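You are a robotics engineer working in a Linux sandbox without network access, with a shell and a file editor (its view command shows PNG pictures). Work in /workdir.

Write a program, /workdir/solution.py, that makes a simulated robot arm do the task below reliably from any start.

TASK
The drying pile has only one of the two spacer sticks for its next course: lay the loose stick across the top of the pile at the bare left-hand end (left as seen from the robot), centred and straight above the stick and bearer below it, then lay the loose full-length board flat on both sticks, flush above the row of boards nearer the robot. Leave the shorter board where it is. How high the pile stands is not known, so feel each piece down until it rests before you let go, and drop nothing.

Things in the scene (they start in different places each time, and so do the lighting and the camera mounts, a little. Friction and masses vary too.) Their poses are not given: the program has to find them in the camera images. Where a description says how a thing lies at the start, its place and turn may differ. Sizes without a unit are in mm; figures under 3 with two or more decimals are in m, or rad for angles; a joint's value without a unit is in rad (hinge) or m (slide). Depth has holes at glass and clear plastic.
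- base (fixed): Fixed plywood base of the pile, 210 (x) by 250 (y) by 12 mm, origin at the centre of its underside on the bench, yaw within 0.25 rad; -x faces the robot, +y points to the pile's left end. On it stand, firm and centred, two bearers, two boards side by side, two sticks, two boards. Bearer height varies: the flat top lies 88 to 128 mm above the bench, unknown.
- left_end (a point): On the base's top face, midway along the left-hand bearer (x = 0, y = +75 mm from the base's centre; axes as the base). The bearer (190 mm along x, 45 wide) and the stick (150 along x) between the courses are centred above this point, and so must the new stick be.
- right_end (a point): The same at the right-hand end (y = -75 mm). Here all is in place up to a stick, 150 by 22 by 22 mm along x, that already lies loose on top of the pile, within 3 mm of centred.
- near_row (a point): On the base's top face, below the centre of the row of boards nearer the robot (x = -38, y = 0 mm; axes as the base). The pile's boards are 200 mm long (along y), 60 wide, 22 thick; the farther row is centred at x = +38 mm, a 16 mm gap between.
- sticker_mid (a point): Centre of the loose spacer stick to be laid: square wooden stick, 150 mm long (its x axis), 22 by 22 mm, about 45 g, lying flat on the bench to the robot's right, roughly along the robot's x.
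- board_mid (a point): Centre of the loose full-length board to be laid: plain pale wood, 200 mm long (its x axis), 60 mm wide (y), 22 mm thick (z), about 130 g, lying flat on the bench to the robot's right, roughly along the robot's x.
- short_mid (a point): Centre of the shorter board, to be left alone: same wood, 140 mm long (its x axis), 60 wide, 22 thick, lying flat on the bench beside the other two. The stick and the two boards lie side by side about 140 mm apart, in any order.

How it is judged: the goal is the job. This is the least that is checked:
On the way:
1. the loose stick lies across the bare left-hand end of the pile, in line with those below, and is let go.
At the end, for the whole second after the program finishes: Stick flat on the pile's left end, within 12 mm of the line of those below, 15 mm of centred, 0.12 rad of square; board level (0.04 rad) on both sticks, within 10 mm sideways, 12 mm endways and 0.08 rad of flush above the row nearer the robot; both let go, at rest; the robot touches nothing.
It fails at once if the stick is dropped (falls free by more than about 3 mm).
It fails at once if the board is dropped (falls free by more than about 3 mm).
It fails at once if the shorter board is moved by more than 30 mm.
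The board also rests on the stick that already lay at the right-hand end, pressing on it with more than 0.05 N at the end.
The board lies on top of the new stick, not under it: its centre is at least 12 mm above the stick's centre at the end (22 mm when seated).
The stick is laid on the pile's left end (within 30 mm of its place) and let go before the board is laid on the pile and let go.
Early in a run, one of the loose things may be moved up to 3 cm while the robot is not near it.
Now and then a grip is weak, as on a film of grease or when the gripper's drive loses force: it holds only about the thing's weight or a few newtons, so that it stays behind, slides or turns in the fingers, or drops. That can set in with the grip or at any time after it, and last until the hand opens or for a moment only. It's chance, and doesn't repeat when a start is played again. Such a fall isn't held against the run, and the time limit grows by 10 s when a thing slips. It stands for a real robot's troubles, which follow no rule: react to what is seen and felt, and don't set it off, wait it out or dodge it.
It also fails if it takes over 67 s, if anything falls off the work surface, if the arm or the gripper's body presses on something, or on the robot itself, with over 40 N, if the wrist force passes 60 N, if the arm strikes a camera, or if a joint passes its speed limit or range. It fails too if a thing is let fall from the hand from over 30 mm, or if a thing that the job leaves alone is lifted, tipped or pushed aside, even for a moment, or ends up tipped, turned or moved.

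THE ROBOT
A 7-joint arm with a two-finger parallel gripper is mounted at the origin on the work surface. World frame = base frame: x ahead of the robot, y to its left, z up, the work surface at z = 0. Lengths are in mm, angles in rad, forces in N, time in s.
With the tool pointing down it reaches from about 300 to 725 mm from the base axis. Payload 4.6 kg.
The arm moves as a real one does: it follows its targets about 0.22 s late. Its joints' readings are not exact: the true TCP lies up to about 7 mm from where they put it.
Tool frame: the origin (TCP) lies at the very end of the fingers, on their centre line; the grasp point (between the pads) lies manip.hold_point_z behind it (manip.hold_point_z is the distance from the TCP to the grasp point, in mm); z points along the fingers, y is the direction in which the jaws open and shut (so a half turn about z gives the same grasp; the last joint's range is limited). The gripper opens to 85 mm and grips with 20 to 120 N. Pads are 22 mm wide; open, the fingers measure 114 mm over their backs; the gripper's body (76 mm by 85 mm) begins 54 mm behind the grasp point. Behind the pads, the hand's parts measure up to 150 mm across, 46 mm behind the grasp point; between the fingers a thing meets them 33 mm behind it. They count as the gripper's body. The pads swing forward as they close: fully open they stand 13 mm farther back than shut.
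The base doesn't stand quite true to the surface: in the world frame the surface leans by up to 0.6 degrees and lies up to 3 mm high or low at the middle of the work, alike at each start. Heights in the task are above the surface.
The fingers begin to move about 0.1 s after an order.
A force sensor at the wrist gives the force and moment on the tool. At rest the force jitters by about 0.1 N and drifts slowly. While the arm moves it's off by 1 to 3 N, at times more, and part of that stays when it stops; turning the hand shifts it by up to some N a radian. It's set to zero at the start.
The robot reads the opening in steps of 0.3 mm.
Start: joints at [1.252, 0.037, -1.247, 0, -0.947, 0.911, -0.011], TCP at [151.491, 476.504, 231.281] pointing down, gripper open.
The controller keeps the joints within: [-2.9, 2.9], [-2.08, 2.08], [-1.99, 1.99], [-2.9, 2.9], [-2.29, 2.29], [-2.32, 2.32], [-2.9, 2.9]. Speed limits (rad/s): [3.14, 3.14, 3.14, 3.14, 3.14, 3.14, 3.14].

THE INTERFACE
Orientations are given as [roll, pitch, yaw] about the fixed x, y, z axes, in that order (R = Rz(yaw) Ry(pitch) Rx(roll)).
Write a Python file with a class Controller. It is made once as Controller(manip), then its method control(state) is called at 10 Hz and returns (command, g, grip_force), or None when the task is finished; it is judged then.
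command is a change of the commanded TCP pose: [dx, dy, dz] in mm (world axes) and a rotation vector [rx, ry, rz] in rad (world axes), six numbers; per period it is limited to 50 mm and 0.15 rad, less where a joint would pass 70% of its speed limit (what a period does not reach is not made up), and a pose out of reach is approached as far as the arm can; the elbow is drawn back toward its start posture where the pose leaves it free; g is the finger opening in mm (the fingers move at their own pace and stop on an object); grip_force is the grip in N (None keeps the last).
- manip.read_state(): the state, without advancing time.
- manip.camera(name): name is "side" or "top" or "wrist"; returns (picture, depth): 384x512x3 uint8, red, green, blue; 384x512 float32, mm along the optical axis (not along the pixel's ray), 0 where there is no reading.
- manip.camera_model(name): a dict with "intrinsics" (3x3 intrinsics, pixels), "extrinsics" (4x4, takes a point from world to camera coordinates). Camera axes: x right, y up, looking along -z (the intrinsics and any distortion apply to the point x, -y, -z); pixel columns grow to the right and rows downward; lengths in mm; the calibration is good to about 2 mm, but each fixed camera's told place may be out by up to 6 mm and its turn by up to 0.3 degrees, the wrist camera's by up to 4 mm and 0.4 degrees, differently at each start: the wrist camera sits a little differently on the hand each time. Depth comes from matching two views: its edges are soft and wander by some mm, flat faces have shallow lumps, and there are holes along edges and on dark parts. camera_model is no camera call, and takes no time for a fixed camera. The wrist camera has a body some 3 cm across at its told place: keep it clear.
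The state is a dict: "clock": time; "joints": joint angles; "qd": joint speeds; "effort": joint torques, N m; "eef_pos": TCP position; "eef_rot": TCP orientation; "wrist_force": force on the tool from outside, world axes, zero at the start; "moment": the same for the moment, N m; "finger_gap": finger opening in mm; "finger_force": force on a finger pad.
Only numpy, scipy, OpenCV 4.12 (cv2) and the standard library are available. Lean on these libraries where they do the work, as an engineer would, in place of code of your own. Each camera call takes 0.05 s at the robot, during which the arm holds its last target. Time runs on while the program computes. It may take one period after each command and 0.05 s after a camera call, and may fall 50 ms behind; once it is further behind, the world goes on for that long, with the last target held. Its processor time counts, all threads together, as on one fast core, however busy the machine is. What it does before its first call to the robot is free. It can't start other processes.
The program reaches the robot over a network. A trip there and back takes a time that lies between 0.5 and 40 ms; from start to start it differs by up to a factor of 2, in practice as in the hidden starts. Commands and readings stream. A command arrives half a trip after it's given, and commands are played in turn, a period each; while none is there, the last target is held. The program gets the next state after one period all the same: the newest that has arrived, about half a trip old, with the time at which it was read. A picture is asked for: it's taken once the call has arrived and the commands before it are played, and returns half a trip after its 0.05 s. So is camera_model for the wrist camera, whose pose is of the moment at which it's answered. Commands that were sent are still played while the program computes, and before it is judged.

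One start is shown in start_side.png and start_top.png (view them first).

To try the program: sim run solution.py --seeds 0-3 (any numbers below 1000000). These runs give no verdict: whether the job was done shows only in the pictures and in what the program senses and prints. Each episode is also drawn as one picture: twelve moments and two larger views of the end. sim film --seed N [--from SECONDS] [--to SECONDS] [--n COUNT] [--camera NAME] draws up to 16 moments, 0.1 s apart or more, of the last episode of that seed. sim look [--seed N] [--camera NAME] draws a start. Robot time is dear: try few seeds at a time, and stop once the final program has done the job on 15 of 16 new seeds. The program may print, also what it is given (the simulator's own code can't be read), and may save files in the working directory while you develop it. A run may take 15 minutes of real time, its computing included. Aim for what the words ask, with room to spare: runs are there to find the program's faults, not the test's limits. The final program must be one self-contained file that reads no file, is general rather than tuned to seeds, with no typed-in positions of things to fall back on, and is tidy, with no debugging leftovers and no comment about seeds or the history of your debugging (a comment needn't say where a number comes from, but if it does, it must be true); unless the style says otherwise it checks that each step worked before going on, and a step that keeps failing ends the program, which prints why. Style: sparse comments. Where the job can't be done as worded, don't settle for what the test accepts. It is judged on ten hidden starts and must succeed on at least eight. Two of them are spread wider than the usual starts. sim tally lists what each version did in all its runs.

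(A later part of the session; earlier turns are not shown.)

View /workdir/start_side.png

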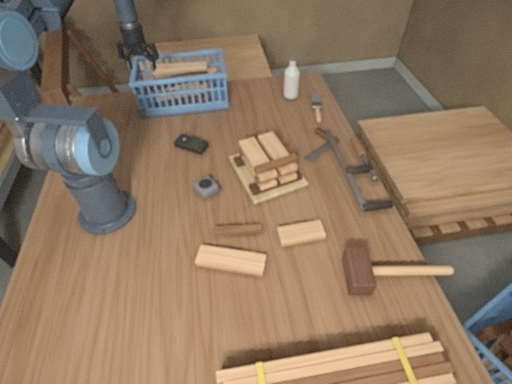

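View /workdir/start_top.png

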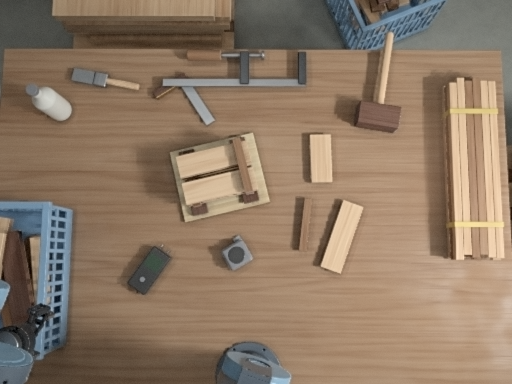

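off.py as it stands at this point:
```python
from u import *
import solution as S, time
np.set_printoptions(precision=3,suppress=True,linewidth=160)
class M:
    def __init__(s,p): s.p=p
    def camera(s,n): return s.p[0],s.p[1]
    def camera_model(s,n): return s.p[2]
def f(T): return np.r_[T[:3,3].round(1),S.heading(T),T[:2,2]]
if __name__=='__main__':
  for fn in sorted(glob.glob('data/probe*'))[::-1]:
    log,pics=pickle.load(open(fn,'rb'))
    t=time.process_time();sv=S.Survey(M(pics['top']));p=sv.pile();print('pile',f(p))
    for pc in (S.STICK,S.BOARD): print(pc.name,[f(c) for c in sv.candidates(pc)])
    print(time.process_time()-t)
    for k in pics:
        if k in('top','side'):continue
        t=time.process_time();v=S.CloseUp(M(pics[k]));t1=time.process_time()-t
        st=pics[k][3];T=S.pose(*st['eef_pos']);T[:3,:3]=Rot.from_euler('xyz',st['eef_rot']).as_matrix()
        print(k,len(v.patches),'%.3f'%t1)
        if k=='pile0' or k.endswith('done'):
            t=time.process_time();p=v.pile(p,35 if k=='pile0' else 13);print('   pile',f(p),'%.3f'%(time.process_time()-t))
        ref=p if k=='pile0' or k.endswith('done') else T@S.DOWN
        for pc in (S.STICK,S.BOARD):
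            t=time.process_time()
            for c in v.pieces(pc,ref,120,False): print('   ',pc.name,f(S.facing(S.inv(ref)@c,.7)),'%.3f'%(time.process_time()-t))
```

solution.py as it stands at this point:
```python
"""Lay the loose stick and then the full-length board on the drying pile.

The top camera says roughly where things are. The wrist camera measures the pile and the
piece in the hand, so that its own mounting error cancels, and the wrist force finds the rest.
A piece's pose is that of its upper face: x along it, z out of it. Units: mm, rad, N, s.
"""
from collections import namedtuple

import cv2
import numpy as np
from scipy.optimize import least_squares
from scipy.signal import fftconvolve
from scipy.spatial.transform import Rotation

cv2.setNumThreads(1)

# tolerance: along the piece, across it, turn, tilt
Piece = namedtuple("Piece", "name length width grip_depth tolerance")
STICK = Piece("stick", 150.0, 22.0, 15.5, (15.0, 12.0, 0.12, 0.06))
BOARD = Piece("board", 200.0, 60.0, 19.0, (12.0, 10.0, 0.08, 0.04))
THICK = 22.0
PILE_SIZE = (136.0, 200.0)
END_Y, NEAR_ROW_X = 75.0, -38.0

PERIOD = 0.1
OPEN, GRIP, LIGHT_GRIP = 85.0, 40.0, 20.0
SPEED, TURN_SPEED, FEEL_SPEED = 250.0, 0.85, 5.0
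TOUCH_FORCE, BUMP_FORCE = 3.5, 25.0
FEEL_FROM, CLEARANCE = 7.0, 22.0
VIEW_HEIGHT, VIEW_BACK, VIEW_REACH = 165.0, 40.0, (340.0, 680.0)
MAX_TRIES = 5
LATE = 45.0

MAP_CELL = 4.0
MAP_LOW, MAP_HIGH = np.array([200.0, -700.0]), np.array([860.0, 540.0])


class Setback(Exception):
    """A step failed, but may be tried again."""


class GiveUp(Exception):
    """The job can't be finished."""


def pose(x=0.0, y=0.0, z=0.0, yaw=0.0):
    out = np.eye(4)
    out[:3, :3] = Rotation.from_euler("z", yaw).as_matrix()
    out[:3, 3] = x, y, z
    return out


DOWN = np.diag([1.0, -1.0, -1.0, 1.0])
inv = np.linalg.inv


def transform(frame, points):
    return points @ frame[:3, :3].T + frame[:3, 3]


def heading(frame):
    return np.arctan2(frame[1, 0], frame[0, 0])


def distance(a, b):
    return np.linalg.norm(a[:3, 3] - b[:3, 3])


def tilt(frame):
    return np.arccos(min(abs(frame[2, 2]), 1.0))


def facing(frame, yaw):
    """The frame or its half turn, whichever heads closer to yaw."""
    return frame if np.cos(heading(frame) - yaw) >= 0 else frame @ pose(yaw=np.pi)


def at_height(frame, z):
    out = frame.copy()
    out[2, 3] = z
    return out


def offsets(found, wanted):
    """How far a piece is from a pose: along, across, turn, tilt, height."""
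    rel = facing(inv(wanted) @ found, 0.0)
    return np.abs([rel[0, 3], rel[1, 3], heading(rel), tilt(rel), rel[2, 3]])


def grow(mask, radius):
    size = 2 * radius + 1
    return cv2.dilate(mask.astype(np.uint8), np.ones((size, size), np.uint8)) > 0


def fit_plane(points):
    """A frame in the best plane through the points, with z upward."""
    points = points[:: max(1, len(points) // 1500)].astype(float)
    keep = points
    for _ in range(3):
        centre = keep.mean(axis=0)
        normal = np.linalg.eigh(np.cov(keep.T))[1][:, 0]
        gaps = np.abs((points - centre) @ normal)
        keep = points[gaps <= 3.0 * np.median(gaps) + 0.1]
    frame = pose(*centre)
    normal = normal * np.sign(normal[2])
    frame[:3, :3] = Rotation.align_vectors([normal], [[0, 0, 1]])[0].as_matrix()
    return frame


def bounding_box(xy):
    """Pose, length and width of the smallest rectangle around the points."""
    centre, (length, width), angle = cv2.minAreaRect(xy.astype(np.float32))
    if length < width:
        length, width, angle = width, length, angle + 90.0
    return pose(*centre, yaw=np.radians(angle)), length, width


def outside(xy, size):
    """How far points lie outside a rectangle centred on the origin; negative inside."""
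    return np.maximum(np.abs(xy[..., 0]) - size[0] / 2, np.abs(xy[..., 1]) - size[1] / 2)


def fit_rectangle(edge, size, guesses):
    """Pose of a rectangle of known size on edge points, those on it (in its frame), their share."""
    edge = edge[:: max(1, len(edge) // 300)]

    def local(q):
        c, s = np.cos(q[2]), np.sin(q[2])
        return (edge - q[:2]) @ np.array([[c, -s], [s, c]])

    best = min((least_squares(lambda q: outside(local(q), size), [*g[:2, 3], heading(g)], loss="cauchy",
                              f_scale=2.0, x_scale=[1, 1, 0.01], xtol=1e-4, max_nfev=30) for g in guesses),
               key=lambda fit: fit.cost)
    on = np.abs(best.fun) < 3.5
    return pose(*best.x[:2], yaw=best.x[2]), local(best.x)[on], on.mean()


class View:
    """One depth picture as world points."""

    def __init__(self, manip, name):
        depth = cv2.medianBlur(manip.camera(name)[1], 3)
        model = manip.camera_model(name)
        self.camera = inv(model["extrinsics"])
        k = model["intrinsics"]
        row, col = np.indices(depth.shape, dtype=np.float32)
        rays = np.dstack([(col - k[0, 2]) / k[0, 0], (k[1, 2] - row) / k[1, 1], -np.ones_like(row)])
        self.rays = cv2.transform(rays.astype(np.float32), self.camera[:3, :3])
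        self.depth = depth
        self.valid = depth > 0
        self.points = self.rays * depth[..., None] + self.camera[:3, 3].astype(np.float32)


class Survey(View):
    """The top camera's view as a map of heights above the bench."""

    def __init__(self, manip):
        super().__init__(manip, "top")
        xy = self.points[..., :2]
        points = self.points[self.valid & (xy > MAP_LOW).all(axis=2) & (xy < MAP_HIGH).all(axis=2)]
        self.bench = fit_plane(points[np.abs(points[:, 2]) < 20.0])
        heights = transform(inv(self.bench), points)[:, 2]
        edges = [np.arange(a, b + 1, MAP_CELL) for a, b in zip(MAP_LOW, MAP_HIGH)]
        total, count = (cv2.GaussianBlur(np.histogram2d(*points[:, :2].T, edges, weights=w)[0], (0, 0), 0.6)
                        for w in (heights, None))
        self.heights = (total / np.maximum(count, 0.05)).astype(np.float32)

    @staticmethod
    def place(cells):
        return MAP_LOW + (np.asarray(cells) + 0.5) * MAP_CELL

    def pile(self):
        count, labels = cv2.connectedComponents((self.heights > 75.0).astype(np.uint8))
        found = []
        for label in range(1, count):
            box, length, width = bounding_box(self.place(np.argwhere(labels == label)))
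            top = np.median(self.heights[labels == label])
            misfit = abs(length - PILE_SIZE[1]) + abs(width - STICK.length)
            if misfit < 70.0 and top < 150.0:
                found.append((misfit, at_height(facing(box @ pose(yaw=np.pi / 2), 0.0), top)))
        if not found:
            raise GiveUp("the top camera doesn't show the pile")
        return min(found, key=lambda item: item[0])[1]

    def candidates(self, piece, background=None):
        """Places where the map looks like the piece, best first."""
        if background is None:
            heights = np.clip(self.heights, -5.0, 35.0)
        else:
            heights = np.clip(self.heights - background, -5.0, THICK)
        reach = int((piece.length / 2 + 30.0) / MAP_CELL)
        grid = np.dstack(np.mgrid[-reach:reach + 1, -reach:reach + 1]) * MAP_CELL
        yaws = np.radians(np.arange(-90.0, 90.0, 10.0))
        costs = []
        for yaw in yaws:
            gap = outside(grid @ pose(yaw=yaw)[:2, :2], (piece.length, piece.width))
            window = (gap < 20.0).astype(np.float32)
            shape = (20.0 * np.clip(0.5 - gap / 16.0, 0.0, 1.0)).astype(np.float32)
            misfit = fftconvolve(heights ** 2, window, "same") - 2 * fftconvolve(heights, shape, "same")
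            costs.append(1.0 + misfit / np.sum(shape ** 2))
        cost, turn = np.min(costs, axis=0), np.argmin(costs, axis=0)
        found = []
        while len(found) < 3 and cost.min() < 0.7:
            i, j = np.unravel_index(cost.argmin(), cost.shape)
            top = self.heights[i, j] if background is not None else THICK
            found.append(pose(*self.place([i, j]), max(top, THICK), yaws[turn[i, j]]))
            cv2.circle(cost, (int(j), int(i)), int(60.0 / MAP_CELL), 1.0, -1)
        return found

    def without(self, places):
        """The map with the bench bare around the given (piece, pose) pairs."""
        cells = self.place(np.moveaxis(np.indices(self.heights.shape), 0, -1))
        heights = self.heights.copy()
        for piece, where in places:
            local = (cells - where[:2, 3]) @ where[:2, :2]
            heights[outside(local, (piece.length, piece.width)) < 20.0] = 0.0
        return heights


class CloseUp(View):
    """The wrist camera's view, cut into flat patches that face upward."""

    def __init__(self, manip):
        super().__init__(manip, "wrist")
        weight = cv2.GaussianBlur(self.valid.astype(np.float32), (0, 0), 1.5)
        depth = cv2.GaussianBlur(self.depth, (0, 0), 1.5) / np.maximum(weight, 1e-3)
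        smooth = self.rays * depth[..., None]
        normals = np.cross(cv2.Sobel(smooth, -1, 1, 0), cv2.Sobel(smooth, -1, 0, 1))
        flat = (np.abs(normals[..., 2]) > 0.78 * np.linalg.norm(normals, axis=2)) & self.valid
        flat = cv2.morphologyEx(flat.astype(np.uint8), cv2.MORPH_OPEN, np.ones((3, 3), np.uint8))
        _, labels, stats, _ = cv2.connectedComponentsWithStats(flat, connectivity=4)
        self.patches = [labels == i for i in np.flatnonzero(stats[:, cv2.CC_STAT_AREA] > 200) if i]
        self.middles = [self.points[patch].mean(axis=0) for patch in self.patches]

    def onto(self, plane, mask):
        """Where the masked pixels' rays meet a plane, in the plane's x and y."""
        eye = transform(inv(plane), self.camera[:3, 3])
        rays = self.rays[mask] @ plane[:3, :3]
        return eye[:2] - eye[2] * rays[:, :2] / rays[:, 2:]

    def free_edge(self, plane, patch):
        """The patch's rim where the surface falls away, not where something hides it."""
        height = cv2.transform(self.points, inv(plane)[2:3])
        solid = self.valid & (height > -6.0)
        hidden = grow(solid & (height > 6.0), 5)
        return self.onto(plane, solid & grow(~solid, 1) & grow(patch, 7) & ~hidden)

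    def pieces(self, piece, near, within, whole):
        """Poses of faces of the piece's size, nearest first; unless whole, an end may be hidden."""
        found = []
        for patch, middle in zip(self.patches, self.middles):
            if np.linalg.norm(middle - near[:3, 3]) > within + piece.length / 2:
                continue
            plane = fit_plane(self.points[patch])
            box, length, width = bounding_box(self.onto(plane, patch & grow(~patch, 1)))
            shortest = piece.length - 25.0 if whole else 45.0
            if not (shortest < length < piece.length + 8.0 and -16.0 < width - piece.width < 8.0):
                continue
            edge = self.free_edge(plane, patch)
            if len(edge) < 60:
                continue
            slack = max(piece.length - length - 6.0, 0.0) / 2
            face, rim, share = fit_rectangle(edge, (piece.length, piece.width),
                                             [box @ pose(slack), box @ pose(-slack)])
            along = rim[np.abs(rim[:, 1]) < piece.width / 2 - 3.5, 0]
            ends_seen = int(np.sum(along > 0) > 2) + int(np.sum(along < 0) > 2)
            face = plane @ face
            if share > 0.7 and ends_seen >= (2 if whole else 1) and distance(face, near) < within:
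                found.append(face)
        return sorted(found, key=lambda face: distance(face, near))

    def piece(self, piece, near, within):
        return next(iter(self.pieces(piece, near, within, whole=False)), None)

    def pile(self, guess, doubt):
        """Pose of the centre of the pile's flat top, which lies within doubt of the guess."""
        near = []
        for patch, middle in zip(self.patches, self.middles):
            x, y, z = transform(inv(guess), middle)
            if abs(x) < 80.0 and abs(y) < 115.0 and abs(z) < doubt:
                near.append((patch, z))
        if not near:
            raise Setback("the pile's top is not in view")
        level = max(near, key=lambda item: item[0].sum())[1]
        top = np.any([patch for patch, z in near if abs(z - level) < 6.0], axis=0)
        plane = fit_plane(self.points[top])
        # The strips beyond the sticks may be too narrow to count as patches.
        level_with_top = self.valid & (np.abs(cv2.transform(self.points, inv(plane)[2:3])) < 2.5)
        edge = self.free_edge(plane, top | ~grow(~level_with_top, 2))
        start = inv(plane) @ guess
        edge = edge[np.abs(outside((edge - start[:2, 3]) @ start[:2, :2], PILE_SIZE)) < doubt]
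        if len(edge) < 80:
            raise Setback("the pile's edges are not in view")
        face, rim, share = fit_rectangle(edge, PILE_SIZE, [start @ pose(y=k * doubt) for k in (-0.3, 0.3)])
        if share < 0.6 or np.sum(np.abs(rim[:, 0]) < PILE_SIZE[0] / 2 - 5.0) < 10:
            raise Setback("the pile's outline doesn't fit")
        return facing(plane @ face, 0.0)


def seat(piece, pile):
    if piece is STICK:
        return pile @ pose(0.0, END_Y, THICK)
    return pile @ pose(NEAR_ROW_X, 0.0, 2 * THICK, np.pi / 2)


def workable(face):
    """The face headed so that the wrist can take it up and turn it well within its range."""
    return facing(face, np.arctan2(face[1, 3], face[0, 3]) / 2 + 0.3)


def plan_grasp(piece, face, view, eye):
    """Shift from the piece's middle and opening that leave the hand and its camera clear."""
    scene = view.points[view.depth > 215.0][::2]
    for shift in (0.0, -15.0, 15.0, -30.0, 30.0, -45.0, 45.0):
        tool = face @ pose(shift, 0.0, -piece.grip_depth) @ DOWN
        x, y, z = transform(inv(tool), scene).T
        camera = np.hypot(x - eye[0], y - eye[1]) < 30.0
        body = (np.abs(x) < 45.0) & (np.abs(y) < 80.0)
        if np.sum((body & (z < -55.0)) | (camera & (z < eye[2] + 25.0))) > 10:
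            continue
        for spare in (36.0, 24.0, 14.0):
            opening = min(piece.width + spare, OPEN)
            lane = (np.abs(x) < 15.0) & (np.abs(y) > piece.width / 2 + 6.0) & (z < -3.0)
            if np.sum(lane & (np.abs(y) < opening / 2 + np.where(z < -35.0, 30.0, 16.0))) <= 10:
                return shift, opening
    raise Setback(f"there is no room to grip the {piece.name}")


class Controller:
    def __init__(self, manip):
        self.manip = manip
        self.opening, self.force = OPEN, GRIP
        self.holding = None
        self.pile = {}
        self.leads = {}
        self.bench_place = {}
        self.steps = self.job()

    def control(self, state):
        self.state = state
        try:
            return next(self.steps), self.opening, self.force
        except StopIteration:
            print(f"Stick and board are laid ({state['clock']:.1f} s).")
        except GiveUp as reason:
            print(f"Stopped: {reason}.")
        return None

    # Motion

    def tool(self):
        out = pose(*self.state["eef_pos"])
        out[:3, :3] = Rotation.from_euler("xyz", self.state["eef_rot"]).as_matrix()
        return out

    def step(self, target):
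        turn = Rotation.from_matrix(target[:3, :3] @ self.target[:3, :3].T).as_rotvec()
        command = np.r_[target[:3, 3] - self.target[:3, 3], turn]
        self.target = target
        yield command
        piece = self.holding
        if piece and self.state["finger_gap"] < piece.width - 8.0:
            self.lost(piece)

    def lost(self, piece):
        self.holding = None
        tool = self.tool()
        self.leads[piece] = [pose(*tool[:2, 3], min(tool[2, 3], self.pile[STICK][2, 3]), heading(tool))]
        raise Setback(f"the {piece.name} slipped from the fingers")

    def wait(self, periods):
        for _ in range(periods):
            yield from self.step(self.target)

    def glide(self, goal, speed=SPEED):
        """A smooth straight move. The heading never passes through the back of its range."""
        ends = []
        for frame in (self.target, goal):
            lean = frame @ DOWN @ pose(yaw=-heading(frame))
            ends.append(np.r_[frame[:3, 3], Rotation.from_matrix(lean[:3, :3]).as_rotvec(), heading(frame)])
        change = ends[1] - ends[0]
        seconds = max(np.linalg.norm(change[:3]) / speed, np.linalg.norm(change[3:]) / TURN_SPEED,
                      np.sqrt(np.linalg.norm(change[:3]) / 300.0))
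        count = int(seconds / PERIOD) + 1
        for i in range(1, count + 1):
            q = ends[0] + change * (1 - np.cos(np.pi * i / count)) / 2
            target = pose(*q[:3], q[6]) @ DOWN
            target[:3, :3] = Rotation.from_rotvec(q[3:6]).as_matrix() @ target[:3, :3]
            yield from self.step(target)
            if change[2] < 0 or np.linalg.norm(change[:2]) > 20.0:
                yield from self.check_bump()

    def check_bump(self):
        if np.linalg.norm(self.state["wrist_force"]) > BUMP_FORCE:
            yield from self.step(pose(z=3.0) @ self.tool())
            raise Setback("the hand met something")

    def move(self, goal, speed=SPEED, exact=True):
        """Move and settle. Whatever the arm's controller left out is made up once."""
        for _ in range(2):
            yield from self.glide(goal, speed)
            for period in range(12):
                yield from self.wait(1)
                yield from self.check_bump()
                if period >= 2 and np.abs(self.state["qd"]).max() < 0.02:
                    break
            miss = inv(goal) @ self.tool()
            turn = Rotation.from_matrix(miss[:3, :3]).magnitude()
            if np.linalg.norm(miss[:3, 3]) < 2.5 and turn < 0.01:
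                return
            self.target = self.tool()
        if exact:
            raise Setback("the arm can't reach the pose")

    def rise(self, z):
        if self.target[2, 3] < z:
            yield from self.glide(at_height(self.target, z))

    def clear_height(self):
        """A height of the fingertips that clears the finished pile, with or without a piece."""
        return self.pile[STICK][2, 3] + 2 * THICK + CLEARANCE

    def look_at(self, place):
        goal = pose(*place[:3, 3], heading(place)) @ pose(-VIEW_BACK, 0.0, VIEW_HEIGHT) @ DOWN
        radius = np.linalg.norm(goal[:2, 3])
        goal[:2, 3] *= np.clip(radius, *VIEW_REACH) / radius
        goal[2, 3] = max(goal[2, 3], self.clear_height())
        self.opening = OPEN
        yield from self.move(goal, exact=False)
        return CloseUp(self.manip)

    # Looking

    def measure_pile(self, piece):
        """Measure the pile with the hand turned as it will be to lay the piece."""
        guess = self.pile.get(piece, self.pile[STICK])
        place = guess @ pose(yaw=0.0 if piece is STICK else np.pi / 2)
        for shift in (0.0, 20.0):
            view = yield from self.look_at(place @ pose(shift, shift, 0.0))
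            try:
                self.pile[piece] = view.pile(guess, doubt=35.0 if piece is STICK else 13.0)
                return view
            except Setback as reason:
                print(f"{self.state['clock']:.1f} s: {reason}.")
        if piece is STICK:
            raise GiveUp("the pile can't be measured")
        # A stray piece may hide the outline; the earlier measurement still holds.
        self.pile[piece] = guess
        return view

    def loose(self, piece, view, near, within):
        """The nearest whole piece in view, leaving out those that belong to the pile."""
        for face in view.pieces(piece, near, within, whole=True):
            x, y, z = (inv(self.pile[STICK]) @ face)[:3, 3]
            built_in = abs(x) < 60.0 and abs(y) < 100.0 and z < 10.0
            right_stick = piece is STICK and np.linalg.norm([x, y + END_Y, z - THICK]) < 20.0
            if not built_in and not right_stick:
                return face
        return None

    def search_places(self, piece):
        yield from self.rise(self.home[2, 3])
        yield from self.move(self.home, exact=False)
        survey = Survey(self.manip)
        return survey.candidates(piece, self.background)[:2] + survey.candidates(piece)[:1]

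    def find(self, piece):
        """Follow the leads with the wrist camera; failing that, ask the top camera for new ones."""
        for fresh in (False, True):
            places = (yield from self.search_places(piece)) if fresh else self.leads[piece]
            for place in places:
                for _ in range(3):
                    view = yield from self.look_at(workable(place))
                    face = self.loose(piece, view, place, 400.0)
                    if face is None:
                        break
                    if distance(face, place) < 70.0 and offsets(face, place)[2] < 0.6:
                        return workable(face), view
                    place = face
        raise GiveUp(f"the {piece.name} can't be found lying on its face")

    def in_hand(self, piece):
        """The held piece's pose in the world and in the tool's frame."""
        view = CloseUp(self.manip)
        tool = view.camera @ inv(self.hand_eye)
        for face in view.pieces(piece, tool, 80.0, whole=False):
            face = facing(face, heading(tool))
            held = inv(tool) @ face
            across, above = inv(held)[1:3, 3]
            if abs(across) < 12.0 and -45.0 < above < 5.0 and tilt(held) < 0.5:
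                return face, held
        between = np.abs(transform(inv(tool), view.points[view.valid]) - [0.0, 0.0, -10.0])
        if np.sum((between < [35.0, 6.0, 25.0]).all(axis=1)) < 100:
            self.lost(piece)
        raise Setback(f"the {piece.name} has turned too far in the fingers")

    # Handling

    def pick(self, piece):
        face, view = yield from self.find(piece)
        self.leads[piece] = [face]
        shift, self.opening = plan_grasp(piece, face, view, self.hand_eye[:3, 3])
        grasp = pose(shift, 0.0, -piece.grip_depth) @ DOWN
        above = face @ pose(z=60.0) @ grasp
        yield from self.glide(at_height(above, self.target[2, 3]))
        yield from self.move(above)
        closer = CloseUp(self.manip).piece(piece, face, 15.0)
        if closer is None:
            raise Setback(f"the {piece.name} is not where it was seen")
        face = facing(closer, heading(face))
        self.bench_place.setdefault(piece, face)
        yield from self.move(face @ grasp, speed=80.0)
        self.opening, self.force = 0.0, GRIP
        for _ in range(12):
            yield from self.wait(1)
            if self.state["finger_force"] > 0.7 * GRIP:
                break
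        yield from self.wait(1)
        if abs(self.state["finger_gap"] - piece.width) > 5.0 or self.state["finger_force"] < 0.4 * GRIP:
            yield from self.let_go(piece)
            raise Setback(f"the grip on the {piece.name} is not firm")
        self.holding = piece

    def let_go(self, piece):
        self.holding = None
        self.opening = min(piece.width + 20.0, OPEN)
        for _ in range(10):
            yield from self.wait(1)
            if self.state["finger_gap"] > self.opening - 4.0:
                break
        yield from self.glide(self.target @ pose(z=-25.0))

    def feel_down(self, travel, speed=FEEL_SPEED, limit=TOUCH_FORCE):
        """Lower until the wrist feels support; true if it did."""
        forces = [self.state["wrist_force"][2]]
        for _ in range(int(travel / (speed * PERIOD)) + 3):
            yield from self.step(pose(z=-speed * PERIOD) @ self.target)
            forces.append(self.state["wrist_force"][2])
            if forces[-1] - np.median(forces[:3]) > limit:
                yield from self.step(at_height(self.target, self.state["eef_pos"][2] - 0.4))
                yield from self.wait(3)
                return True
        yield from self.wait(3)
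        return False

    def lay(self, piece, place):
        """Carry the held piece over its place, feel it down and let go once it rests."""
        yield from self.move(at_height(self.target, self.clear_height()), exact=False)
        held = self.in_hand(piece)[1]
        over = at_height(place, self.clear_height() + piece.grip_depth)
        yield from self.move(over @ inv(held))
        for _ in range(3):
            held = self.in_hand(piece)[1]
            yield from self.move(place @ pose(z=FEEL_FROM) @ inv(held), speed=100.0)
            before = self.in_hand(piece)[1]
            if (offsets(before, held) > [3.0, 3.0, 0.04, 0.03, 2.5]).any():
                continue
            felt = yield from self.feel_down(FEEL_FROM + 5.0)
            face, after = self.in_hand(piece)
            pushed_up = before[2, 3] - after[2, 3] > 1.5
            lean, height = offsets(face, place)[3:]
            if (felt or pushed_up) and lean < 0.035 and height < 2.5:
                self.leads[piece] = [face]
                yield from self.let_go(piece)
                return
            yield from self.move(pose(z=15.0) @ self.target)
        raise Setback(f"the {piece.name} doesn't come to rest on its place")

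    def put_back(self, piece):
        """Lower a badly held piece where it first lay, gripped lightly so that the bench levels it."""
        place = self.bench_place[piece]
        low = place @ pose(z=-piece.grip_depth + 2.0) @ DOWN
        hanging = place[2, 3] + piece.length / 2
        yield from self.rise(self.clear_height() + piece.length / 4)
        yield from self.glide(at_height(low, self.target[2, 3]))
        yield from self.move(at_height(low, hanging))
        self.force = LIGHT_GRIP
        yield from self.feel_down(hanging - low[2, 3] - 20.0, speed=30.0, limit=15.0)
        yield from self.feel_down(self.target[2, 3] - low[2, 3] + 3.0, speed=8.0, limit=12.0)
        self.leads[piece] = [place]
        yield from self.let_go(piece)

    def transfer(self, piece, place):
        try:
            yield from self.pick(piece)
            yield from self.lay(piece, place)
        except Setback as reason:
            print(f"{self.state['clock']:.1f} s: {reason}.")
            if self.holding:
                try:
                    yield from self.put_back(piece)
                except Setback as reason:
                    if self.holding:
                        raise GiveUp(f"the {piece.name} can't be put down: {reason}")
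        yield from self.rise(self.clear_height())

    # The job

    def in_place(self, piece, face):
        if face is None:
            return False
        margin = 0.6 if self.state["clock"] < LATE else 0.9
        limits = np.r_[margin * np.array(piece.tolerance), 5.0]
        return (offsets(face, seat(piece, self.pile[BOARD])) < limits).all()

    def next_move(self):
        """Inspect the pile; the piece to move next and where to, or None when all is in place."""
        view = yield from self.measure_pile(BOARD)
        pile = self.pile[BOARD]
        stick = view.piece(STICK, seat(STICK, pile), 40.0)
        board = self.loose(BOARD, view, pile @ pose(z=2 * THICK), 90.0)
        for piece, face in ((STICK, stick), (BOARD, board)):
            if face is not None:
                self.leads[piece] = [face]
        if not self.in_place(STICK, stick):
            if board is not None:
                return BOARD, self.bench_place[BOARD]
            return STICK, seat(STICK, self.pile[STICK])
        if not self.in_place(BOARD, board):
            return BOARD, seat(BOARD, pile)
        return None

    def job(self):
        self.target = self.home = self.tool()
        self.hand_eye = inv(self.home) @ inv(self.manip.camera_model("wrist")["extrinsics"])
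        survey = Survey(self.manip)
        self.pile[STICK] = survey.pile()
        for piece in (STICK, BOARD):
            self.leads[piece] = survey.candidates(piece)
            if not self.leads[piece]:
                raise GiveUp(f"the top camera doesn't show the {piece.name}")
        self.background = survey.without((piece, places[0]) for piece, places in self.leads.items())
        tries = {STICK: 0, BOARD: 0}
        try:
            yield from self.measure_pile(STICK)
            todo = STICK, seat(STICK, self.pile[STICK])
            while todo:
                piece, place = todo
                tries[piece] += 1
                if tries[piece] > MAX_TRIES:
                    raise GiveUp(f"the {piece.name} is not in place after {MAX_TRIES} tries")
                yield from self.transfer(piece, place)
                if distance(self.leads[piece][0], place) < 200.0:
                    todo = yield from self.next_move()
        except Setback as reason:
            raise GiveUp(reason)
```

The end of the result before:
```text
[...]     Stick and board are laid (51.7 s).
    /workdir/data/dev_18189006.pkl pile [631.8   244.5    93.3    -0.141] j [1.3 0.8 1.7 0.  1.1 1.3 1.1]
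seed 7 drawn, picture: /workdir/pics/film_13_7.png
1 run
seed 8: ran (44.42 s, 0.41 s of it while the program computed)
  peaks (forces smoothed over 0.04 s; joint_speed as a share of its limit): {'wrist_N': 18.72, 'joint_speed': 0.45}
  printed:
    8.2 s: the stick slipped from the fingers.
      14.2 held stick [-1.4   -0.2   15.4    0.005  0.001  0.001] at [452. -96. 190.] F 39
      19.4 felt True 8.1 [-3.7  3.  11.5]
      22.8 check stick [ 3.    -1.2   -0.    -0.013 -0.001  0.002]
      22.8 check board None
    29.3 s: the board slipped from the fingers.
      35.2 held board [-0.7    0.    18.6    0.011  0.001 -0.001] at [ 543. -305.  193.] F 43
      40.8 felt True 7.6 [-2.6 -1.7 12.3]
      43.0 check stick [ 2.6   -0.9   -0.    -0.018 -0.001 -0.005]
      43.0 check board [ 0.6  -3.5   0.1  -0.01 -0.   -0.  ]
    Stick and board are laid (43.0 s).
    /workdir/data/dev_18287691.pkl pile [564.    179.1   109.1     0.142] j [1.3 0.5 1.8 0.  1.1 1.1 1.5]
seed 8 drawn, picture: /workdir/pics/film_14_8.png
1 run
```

```bash
cd /workdir; python3 - <<'E'
from off import *
for fn,rs in (('dev_18287691',[(7.3,8.4),(28.3,29.5)]),('dev_17913336',[(26.5,27.4),(34.2,35.4)]),('dev_17973211',[(8,10.5)])):
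  log,pics=pickle.load(open('data/%s.pkl'%fn,'rb'));print(fn)
  for st,p,o in log:
    if any(a<st['clock']<b for a,b in rs): print('%.2f'%st['clock'],st['eef_pos'].round(1),np.round(st['wrist_force'],1),'%.1f %.1f'%(st['finger_gap'],st['finger_force']))
log,pics=pickle.load(open('data/dev_18089536.pkl','rb'))
print([(i,round(p[4],1)) for i,p in enumerate(pics)])
sel=[p for p in pics if 5<p[4]<7 or 31<p[4]<40.5 or 46<p[4]<50][:12]
while len(sel)<12: sel.append(sel[-1])
ims=[cv2.putText(p[0][...,::-1].copy(),'%.1f'%p[4],(5,25),0,.8,(0,255,255),2) for p in sel]
cv2.imwrite('data/m.png',np.vstack([np.hstack(ims[i:i+4]) for i in (0,4,8)]))
E
sim tally | tail -7
```

View /workdir/data/m.png

```text
dev_18287691
7.38 [454.4 -95.9   9.6] [-1.4  3.9 -0.2] 57.9 0.0
7.47 [454.4 -95.8   9.3] [-1.4  3.6  0.3] 45.9 0.0
7.58 [454.4 -95.8   9.2] [-1.4  3.7 -0.2] 31.0 0.0
7.67 [454.5 -95.9   9.3] [-4.8  4.  18.1] 21.1 39.0
7.78 [454.5 -95.9   9.2] [-5.6  4.3 18.3] 21.1 39.0
7.88 [454.5 -95.9   9.2] [-1.9  3.9  1.9] 20.8 41.0
7.97 [454.3 -95.8  10.3] [-1.4  3.7 -1. ] 21.9 5.4
8.07 [454.  -95.7  18.4] [-1.3  4.1 -1.8] 21.9 3.2
8.18 [454.3 -95.8  35.3] [-2.5  3.3 -0.5] 12.3 0.0
8.28 [455.1 -96.   59.1] [-1.2  4.2  0.6] 0.3 0.0
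8.38 [455.6 -96.1  79.7] [-1.5  3.7  0.1] 0.0 0.0
28.38 [ 544.1 -305.8    7.5] [-1.4  4.2 -0.1] 84.9 0.0
28.48 [ 544.1 -305.8    6.9] [-1.2  4.3  0. ] 84.9 0.0
28.58 [ 544.1 -305.9    6.7] [-1.3  4.1 -0. ] 74.0 0.0
28.68 [ 544.2 -305.9    6.6] [-1.3  5.3  5.8] 59.8 3.4
28.78 [ 544.4 -306.     6.8] [-3.   5.5 15.2] 59.0 40.4
28.88 [ 544.4 -306.     6.8] [-0.5  3.3  0.7] 59.0 44.7
28.98 [ 544.5 -306.1    6.6] [-1.   4.2 -1.1] 59.8 11.0
29.08 [ 543.9 -305.8    7.3] [-1.2  3.9 -1.3] 59.8 3.9
29.18 [ 543.4 -305.5   15.5] [-1.1  5.6 -1.3] 59.8 2.3
29.28 [ 543.9 -305.7   32.8] [-1.1  4.1 -0.4] 49.7 0.0
29.38 [ 544.6 -306.2   57.2] [-2.3  3.7  0.6] 34.2 0.0
29.48 [ 545.1 -306.5   78.4] [-1.1  3.8  0.1] 18.2 0.0
dev_17913336
26.60 [484.8 -96.  185.3] [ 0.6  2.1 -1.2] 59.0 43.2
26.70 [485.7 -59.6 185.3] [ 1.5  1.1 -1. ] 59.0 43.2
26.80 [486.6 -22.5 185.3] [ 0.7  0.9 -1.6] 59.0 43.2
26.90 [486.9  14.3 185.1] [-2.   1.4  1.1] 67.8 0.0
27.00 [487.3  50.  185. ] [-0.1  2.2  0.5] 68.1 0.0
27.10 [487.9  83.8 185. ] [-1.5  1.2 -0.4] 56.1 0.0
27.20 [488.3 115.1 185.1] [-0.2  2.1 -0.6] 41.1 0.0
27.30 [488.6 142.9 185.2] [-0.2  1.9 -0.7] 25.9 0.0
34.23 [486.1   8.5  19.5] [0.3 2.7 0.3] 84.9 0.0
34.33 [486.    8.6  19. ] [0.3 2.6 0.2] 84.9 0.0
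34.43 [486.    8.6  18.7] [0.3 2.7 0.1] 74.0 0.0
34.53 [485.9   8.6  18.6] [ 0.6 -3.   3.7] 59.8 5.6
34.63 [486.1   8.6  18.6] [ 0.1  2.1 12.7] 59.3 41.7
34.73 [486.1   8.6  18.6] [0.3 3.  3.4] 59.0 44.3
34.83 [486.    8.6  18.5] [0.7 2.9 0. ] 59.5 20.1
34.93 [485.9   8.6  19.5] [ 0.4  2.7 -2.1] 59.5 18.4
35.03 [485.4   8.6  27.6] [ 0.5  3.  -1.5] 59.5 13.2
35.13 [485.8   8.6  44.6] [-0.   3.4 -1.1] 52.1 0.0
35.23 [486.6   8.6  68.8] [ 0.4  2.7 -0.4] 36.6 0.0
35.33 [487.2   8.6  96.9] [ 0.2  2.1 -0.6] 20.6 0.0
dev_17973211
8.03 [ 375.3 -275.5    6.7] [ 2.6 -0.6  0.1] 57.9 0.0
8.12 [ 375.3 -275.5    6.4] [ 2.4 -1.  -0.2] 45.9 0.0
8.22 [ 375.3 -275.5    6.3] [ 2.3 -0.9 -0.1] 31.0 0.0
8.32 [ 375.4 -275.6    6.4] [ 0.1  1.  15.6] 21.1 39.0
8.43 [ 375.4 -275.6    6.4] [ 0.1  1.6 15.1] 21.1 39.0
8.53 [ 375.4 -275.6    6.4] [-0.2  1.6 14.7] 21.1 38.9
8.62 [ 375.3 -275.5    7.4] [ 2.4 -0.6 -1.5] 21.1 39.1
8.72 [ 374.9 -275.2   15.3] [ 3.4 -0.9 -1.9] 21.1 39.1
8.82 [ 375.2 -275.5   32. ] [ 2.5 -0.3 -1. ] 21.1 39.1
8.93 [ 375.8 -275.9   56. ] [ 2.8 -0.5 -0.2] 21.1 39.1
9.03 [ 376.2 -276.3   84. ] [ 1.6 -0.6 -0.1] 21.1 39.1
9.12 [ 376.4 -276.5  112.6] [1.4 0.1 0.7] 21.1 39.1
9.22 [ 376.4 -276.5  137.5] [ 2.3 -0.7 -0.6] 21.1 39.1
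9.32 [ 376.2 -276.3  155.1] [ 3.  -0.1  1.1] 21.1 39.1
9.43 [ 375.8 -276.   164.2] [ 1.9 -0.6 -0.2] 21.1 39.1
9.53 [ 375.4 -275.6  167.9] [ 2.1 -1.1 -0.4] 21.4 31.8
9.62 [ 375.2 -275.5  169.4] [ 2.3 -0.9 -0.4] 21.9 3.7
9.84 [ 375.1 -275.4  170.5] [ 2.  -0.9 -0.5] 20.8 45.3
9.94 [ 375.4 -274.7  170.9] [ 2.  -1.2 -0.9] 20.8 45.3
10.04 [ 376.1 -271.9  171.5] [ 1.8 -1.4  0.2] 20.8 45.3
10.14 [ 377.4 -265.7  171.3] [ 2.4 -1.2 -0.2] 20.8 45.3
10.24 [ 379.6 -255.8  171.2] [ 1.8 -2.  -0.8] 20.8 45.3
10.34 [ 382.7 -242.   171.1] [ 1.8 -1.1  0.2] 20.8 45.3
10.44 [ 386.6 -224.7  171.2] [ 1.4 -0.6 -0.1] 20.8 45.3
[(0, 0.0), (1, 2.2), (2, 5.9), (3, 7.8), (4, 10.9), (5, 14.9), (6, 15.9), (7, 18.3), (8, 21.8), (9, 24.1), (10, 25.6), (11, 28.6), (12, 31.6), (13, 34.2), (14, 35.7), (15, 38.3), (16, 38.8), (17, 39.9), (18, 39.9), (19, 40.8), (20, 43.3), (21, 46.8), (22, 47.9), (23, 49.6), (24, 50.8), (25, 51.8), (26, 53.5), (27, 54.7), (28, 55.7), (29, 57.5), (30, 60.0), (31, 61.1), (32, 62.0), (33, 64.1), (34, 66.3)]
version 4, dev.py: 4 runs, on seeds 0-3; peak wrist force 22 N, highest fall 0 mm, largest shift of a thing to be left alone 0 mm
version 5, fa.py: 1 runs, on seeds 4; peak wrist force 22 N, highest fall 48 mm, largest shift of a thing to be left alone 3 mm
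version 6, fb.py: 1 runs, on seeds 5; peak wrist force 16 N, highest fall 42 mm, largest shift of a thing to be left alone 0 mm
version 7, fc.py: 1 runs, on seeds 6; peak wrist force 19 N, highest fall 19 mm, largest shift of a thing to be left alone 5 mm
version 8, fd.py: 1 runs, on seeds 7; peak wrist force 27 N, highest fall 0 mm, largest shift of a thing to be left alone 0 mm
version 9, fe.py: 1 runs, on seeds 8; peak wrist force 19 N, highest fall 0 mm, largest shift of a thing to be left alone 0 mm
The program as it stands hasn't run.
```

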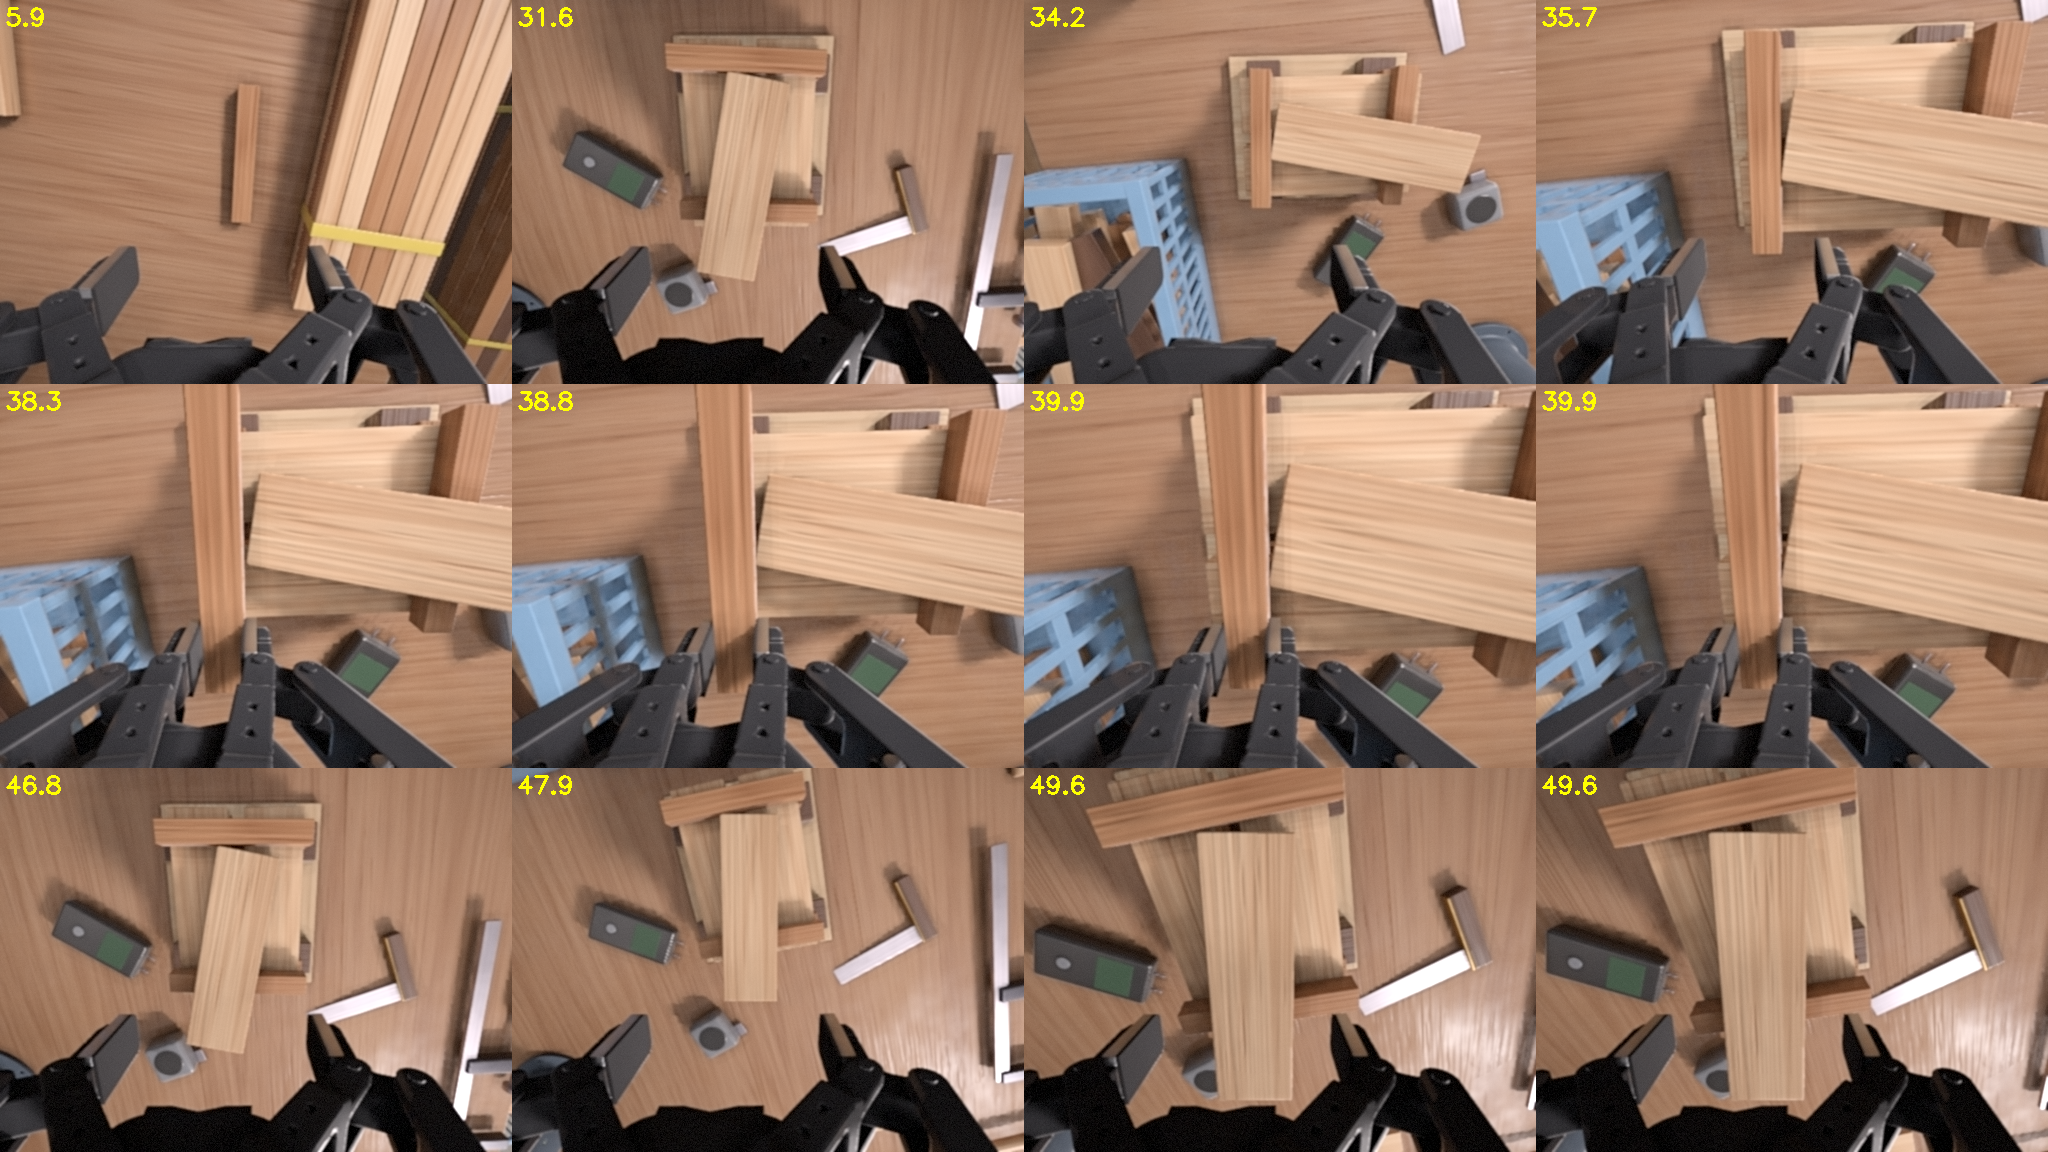

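```bash
cd /workdir; python3 - <<'E'
s=open('solution.py').read()
def rep(a,b):
    global s
    assert s.count(a)==1,(s.count(a),a)
    s=s.replace(a,b)
def between(a,b,new):
    global s
    i=s.index(a); j=s.index(b,i); s=s[:i]+new+s[j:]
rep('''        depth = cv2.medianBlur(manip.camera(name)[1], 3)
''','''        self.picture, depth = manip.camera(name)
        depth = cv2.medianBlur(depth, 3)
''')
between("def fit_rectangle(","class View",'''def fit_rectangle(edge, size, guesses):
    """Pose of a rectangle of known size on edge points, those on it (in its frame), their share.

    Where the edges leave the pose open, the first guess stands.
    """
    edge = edge[:: max(1, len(edge) // 300)]

    def local(q):
        c, s = np.cos(q[2]), np.sin(q[2])
        return (edge - q[:2]) @ np.array([[c, -s], [s, c]])

    def misfit(q):
        return np.r_[outside(local(q), size), 0.05 * (q[:2] - guesses[0][:2, 3])]

    best = min((least_squares(misfit, [*g[:2, 3], heading(g)], loss="cauchy", f_scale=2.0,
                              x_scale=[1, 1, 0.01], xtol=1e-4, max_nfev=30) for g in guesses),
               key=lambda fit: fit.cost).x
    on = np.abs(outside(local(best), size)) < 3.5
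    return pose(*best[:2], yaw=best[2]), local(best)[on], on.mean()


def regions(mask):
    """The mask's sizeable connected parts."""
    mask = cv2.morphologyEx(mask.astype(np.uint8), cv2.MORPH_OPEN, np.ones((3, 3), np.uint8))
    _, labels, stats, _ = cv2.connectedComponentsWithStats(mask, connectivity=4)
    return [labels == i for i in np.flatnonzero(stats[:, cv2.CC_STAT_AREA] > 200) if i]


''')
between("        flat = cv2.morphologyEx","        self.middles","        self.patches = regions(flat)\n")
between("    def pieces(self","    def pile(self, guess",'''    def split(self, patch):
        """Part a patch by hue: where the redder stick touches a board, they show as one."""
        colour = cv2.GaussianBlur(self.picture, (0, 0), 1.5).astype(np.float32) + 1.0
        hue = np.clip(200.0 * colour[..., 1] / colour[..., 0], 0, 255).astype(np.uint8)
        level = cv2.threshold(hue[patch], 0, 255, cv2.THRESH_OTSU)[0]
        return regions(patch & (hue > level)) + regions(patch & (hue <= level))

    def match(self, piece, patch, near, whole):
        """Poses of the piece on a patch: none, one, or those on its parts if it is too big."""
        plane = fit_plane(self.points[patch])
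        box, length, width = bounding_box(self.onto(plane, patch & grow(~patch, 1)))
        if length > piece.length + 8.0 or width > piece.width + 8.0:
            return None
        if length < (piece.length - 25.0 if whole else 45.0) or width < piece.width - 16.0:
            return None
        edge = self.free_edge(plane, patch)
        if len(edge) < 60:
            return None
        slack = max(piece.length - length - 6.0, 0.0) / 2
        expected = np.clip((inv(plane @ box) @ near)[0, 3], -slack, slack)
        shifts = (expected, -slack, slack) if slack > 4.0 else (expected,)
        face, rim, share = fit_rectangle(edge, (piece.length, piece.width), [box @ pose(x) for x in shifts])
        on_side = np.abs(rim[:, 1]) > piece.width / 2 - 3.5
        both_sides = min(np.sum(rim[on_side, 1] > 0), np.sum(rim[on_side, 1] < 0)) > 0.15 * len(rim)
        cut_off = patch[[2, -3]].any() or patch[:, [2, -3]].any()
        if share < 0.7 or (whole and (cut_off or not both_sides or np.sum(~on_side) < 3)):
            return None
        return plane @ face

    def pieces(self, piece, near, within, whole):
        """Poses of faces of the piece's size, nearest first; unless whole, ends may be hidden."""
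        close = [patch for patch, middle in zip(self.patches, self.middles)
                 if np.linalg.norm(middle - near[:3, 3]) < within + piece.length / 2]
        parts = (part for patch in close if patch.mean() < 0.3 for part in self.split(patch))
        for patches in (close, parts):
            faces = [self.match(piece, patch, near, whole) for patch in patches]
            faces = [face for face in faces if face is not None and distance(face, near) < within]
            yield from sorted(faces, key=lambda face: distance(face, near))

    def piece(self, piece, near, within):
        return next(self.pieces(piece, near, within, whole=False), None)

''')
rep('''"""Poses of the piece on a patch: none, one, or those on its parts if it is too big."""''','''"""The piece's pose if the patch is its face, else None."""''')
rep("[start @ pose(y=k * doubt) for k in (-0.3, 0.3)]","[start @ pose(y=k * doubt) for k in (0, -0.4, 0.4)]")
between("    scene = view.points","    raise Setback(f\"there is no room",'''    scene = view.points[view.depth > 215.0][::2]
    for shift in (0.0, -15.0, 15.0, -30.0, 30.0, -45.0, 45.0):
        tool = face @ pose(shift, 0.0, -piece.grip_depth) @ DOWN
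        local = transform(inv(tool), scene)
        x, y, z = local[(local[:, 2] < -3.0) & (np.abs(local[:, 1]) > piece.width / 2 + 5.0)].T
        camera = (np.hypot(x - eye[0], y - eye[1]) < 30.0) & (z < eye[2] + 25.0)
        lane = np.abs(x) < np.interp(-z, [30.0, 40.0, 60.0, 68.0], [15.0, 24.0, 24.0, 44.0])
        for spare in (36.0, 24.0, 16.0):
            opening = min(piece.width + spare, OPEN)
            finger, knuckle = opening / 2 + 18.0, opening / 2 + 36.0
            span = np.interp(-z, [30.0, 45.0, 75.0, 85.0], [finger, knuckle, knuckle, 79.0])
            if np.sum(camera | (lane & (np.abs(y) < span))) <= 10:
                return shift, opening
''')
rep("abs(x) < 60.0 and abs(y) < 100.0 and z < 10.0","outside(np.array([x, y]), BASE_SIZE) < 0.0 and z < 10.0")
rep("PILE_SIZE = (136.0, 200.0)","PILE_SIZE, BASE_SIZE = (136.0, 200.0), (210.0, 250.0)")
between("    def in_hand(","        between = ",'''    def in_hand(self, piece):
        """Measure self.held, the piece's pose in the tool's frame; returns its pose in the world."""
        view = CloseUp(self.manip)
        tool = view.camera @ inv(self.hand_eye)
        for face in view.pieces(piece, tool @ self.held, 60.0, whole=False):
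            face = facing(face, heading(tool))
            held = inv(tool) @ face
            across, above = inv(held)[1:3, 3]
            if abs(across) < 12.0 and -45.0 < above < 5.0 and tilt(held) < 0.5:
                self.held = held
                return face
''')
rep('''        self.holding = piece
''','''        self.holding, self.held = piece, inv(grasp)
        yield from self.move(at_height(self.target, self.clear_height()), exact=False)
        self.in_hand(piece)
''')
rep("self.holding = None\n        self.pile = {}","self.holding = self.held = None\n        self.pile = {}")
between("    def feel_down(","    def put_back",'''    def feel_down(self, travel, speed=FEEL_SPEED, limit=TOUCH_FORCE):
        """Lower until the wrist feels support; true if it still does once the arm has stopped."""
        forces = [self.state["wrist_force"][2]]
        for _ in range(int(travel / (speed * PERIOD))):
            yield from self.step(pose(z=-speed * PERIOD) @ self.target)
            forces.append(self.state["wrist_force"][2])
            if forces[-1] - np.median(forces[:3]) > limit:
                yield from self.step(at_height(self.target, self.state["eef_pos"][2] - 0.4))
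                break
        yield from self.wait(3)
        return self.state["wrist_force"][2] - np.median(forces[:3]) > limit / 2

    def lay(self, piece, place):
        """Carry the held piece over its place, feel it down and let go once it rests."""
        over = at_height(place, self.clear_height() + piece.grip_depth)
        yield from self.move(over @ inv(self.held), exact=False)
        self.in_hand(piece)
        for _ in range(4):
            before = self.held
            yield from self.move(place @ pose(z=FEEL_FROM) @ inv(before), speed=100.0)
            self.in_hand(piece)
            if (offsets(self.held, before) > [3.0, 3.0, 0.04, 0.03, 2.5]).any():
                continue
            before = self.held
            felt = yield from self.feel_down(FEEL_FROM + 6.0)
            face = self.in_hand(piece)
            # In a weak grip the piece gives way in the fingers before much force is felt.
            gave_way = offsets(self.held, before)[4] > 1.5
            rest = inv(place) @ face
            if (felt or gave_way) and tilt(rest) < 0.035 and -7.0 < rest[2, 3] < 3.0:
                self.leads[piece] = [face]
                yield from self.let_go(piece)
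                return
        raise Setback(f"the {piece.name} doesn't come to rest on its place")

''')
rep('''            yield from self.pick(piece)
''','''            yield from self.pick(piece)
            if -inv(self.held)[2, 3] < piece.grip_depth - 9.0:
                self.note(f"the {piece.name} has slid to the fingertips")
                place = min(place, self.bench_place[piece], key=lambda p: distance(p, self.target))
''')
s=s.replace('''print(f"{self.state['clock']:.1f} s: {reason}.")''','self.note(reason)')
rep('''            print(f"Stick and board are laid ({state['clock']:.1f} s).")''','''            self.note("stick and board are laid")''')
rep('''            print(f"Stopped: {reason}.")
        return None
''','''            self.note(f"stopped, as {reason}")
        return None

    def note(self, text):
        print(f"{self.state['clock']:.1f} s: {text}.")
''')
open('solution.py','w').write(s)
t=open('tail.txt').read()
t=t.replace("h=_f(DOWN@r[1])","h=_f(DOWN@s.held)").replace("r[0][:3,3].round()","r[:3,3].round()")
t=t.replace("    def feel_down","""    def let_go(s,p):
        if s.holding and p in s.pile: print('  rest',_f(inv(seat(p,s.pile[p]))@s.leads[p][0]))
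        yield from super().let_go(p)
    def feel_down""")
open('tail.txt','w').write(t)
E
cat > off2.py <<'E'
from off import *
log,pics=pickle.load(open('data/dev_18089536.pkl','rb'))
sv=S.Survey(M(pics[0]));p=S.CloseUp(M(pics[1])).pile(sv.pile(),35);print(f(p))
v=S.CloseUp(M(pics[2]));c=next(v.pieces(S.STICK,sv.candidates(S.STICK)[0],400,True));print(f(c),S.plan_grasp(S.STICK,S.workable(c),v,[75,18,-143]))
for i in (12,13,14,21,22,23,26,34):
    v=S.CloseUp(M(pics[i]));t=time.process_time()
    st=v.piece(S.STICK,S.seat(S.STICK,p),40)
    print(i,'stick',None if st is None else f(S.inv(p)@st),'%.2f'%(time.process_time()-t))
    bs=list(v.pieces(S.BOARD,p@S.pose(z=44),90,True))
    print('   board',[f(S.inv(p)@b) for b in bs],'%.2f'%(time.process_time()-t))
    if i==22: b0=bs[0]; print(S.plan_grasp(S.BOARD,S.workable(b0),v,[75,18,-143]))
    if i in(23,26): b=v.piece(S.BOARD,b0,15);print('   closer',b is not None and f(S.inv(p)@b))
# whole-piece detections across every saved wrist picture
for fn in sorted(glob.glob('data/dev_*')):
    log,pics=pickle.load(open(fn,'rb'))
    sv=S.Survey(M(pics[0]));p=S.CloseUp(M(pics[1])).pile(sv.pile(),35)
    c=S.Controller(None);c.pile={S.STICK:p}
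    print(fn)
    for pc in (S.STICK,S.BOARD):
      seen=set()
      for q in pics[1:]:
        if q[3]!='wrist':continue
        v=S.CloseUp(M(q))
        if v.camera[2,3]<300: continue
        for b in v.pieces(pc,S.pose(*v.camera[:2,3]),600,True):
            r=(S.inv(p)@b)[:3,3]
            if S.outside(r[:2],S.BASE_SIZE)<0 and r[2]<60: continue
            seen.add(tuple(int(x) for x in (b[:3,3]/[20,20,1]).round()*[20,20,1]))
      print('  ',pc.name,sv.candidates(pc)[0][:2,3],sorted(seen))
E
python3 off2.py
```

```text
[489.6   308.5   120.1    -0.062  -0.006  -0.008]
[ 474.7   -492.3     28.6      0.109   -0.       0.002] (0.0, 58.0)
12 stick [ 0.2   80.4   21.4    3.114 -0.001  0.01 ] 0.15
   board [array([ -4.5  , -30.2  ,  39.2  ,   1.399,   0.003,   0.177])] 0.29
13 stick [-1.9   80.2   21.6    3.116 -0.001  0.005] 0.03
   board [array([ -5.6  , -30.5  ,  38.6  ,   1.4  ,   0.004,   0.171])] 0.20
14 stick [-1.9   79.5   21.2    3.114 -0.     0.002] 0.03
   board [] 0.30
21 stick [ 0.5   77.3   21.4    3.137 -0.001  0.004] 0.03
   board [array([ -4.   , -36.9  ,  39.6  ,   1.387,   0.003,   0.177])] 0.23
22 stick [-0.1   75.8   21.6    3.141 -0.     0.007] 0.03
   board [array([ -4.2  , -37.1  ,  39.7  ,   1.387,   0.003,   0.177])] 0.18
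(0.0, 85.0)
23 stick [-0.5   78.5   20.8   -3.137  0.003  0.005] 0.11
   board [] 0.36
   closer False
26 stick [-0.7   78.5   20.9   -3.137  0.003  0.004] 0.06
   board [array([ -4.4  , -35.4  ,  38.7  ,   1.383,   0.007,   0.176])] 0.32
   closer [ -4.4   -35.4    38.7     1.383   0.007   0.176]
34 stick [-1.8   77.1   21.4    3.14  -0.001  0.005] 0.04
   board [array([-35.5  ,   1.3  ,  43.9  ,   1.571,  -0.   ,   0.005])] 0.19
data/dev_17726525.pkl
   stick [ 550. -314.] [(540, -320, 27)]
   board [ 526. -110.] [(540, -100, 27)]
data/dev_17728432.pkl
   stick [ 422. -162.] [(420, -160, 24)]
   board [578.   2.] [(580, 20, 24)]
data/dev_17734140.pkl
   stick [ 554. -178.] [(560, -160, 26)]
   board [ 418. -318.] [(420, -320, 25), (420, -320, 26)]
data/dev_17734360.pkl
   stick [590. -26.] [(580, -60, 26)]
   board [ 410. -270.] [(420, -280, 27)]
data/dev_17913336.pkl
   stick [ 466. -154.] [(460, -140, 21)]
   board [ 470. -282.] [(480, -280, 22), (480, -280, 23), (480, 0, 39), (500, 0, 39), (500, 20, 38), (500, 20, 39)]
data/dev_17973211.pkl
   stick [ 350. -254.] [(380, -280, 22), (540, -160, 189)]
   board [ 514. -170.] [(520, -180, 22)]
data/dev_18089536.pkl
   stick [ 490. -482.] [(480, -500, 29)]
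   board [618.  22.] [(620, 20, 28)]
data/dev_18189006.pkl
   stick [454. -66.] [(460, -60, 25)]
   board [ 490. -258.] [(520, -240, 25)]
data/dev_18287691.pkl
   stick [ 430. -102.] [(460, -100, 25)]
   board [ 542. -306.] [(540, -300, 26)]
```

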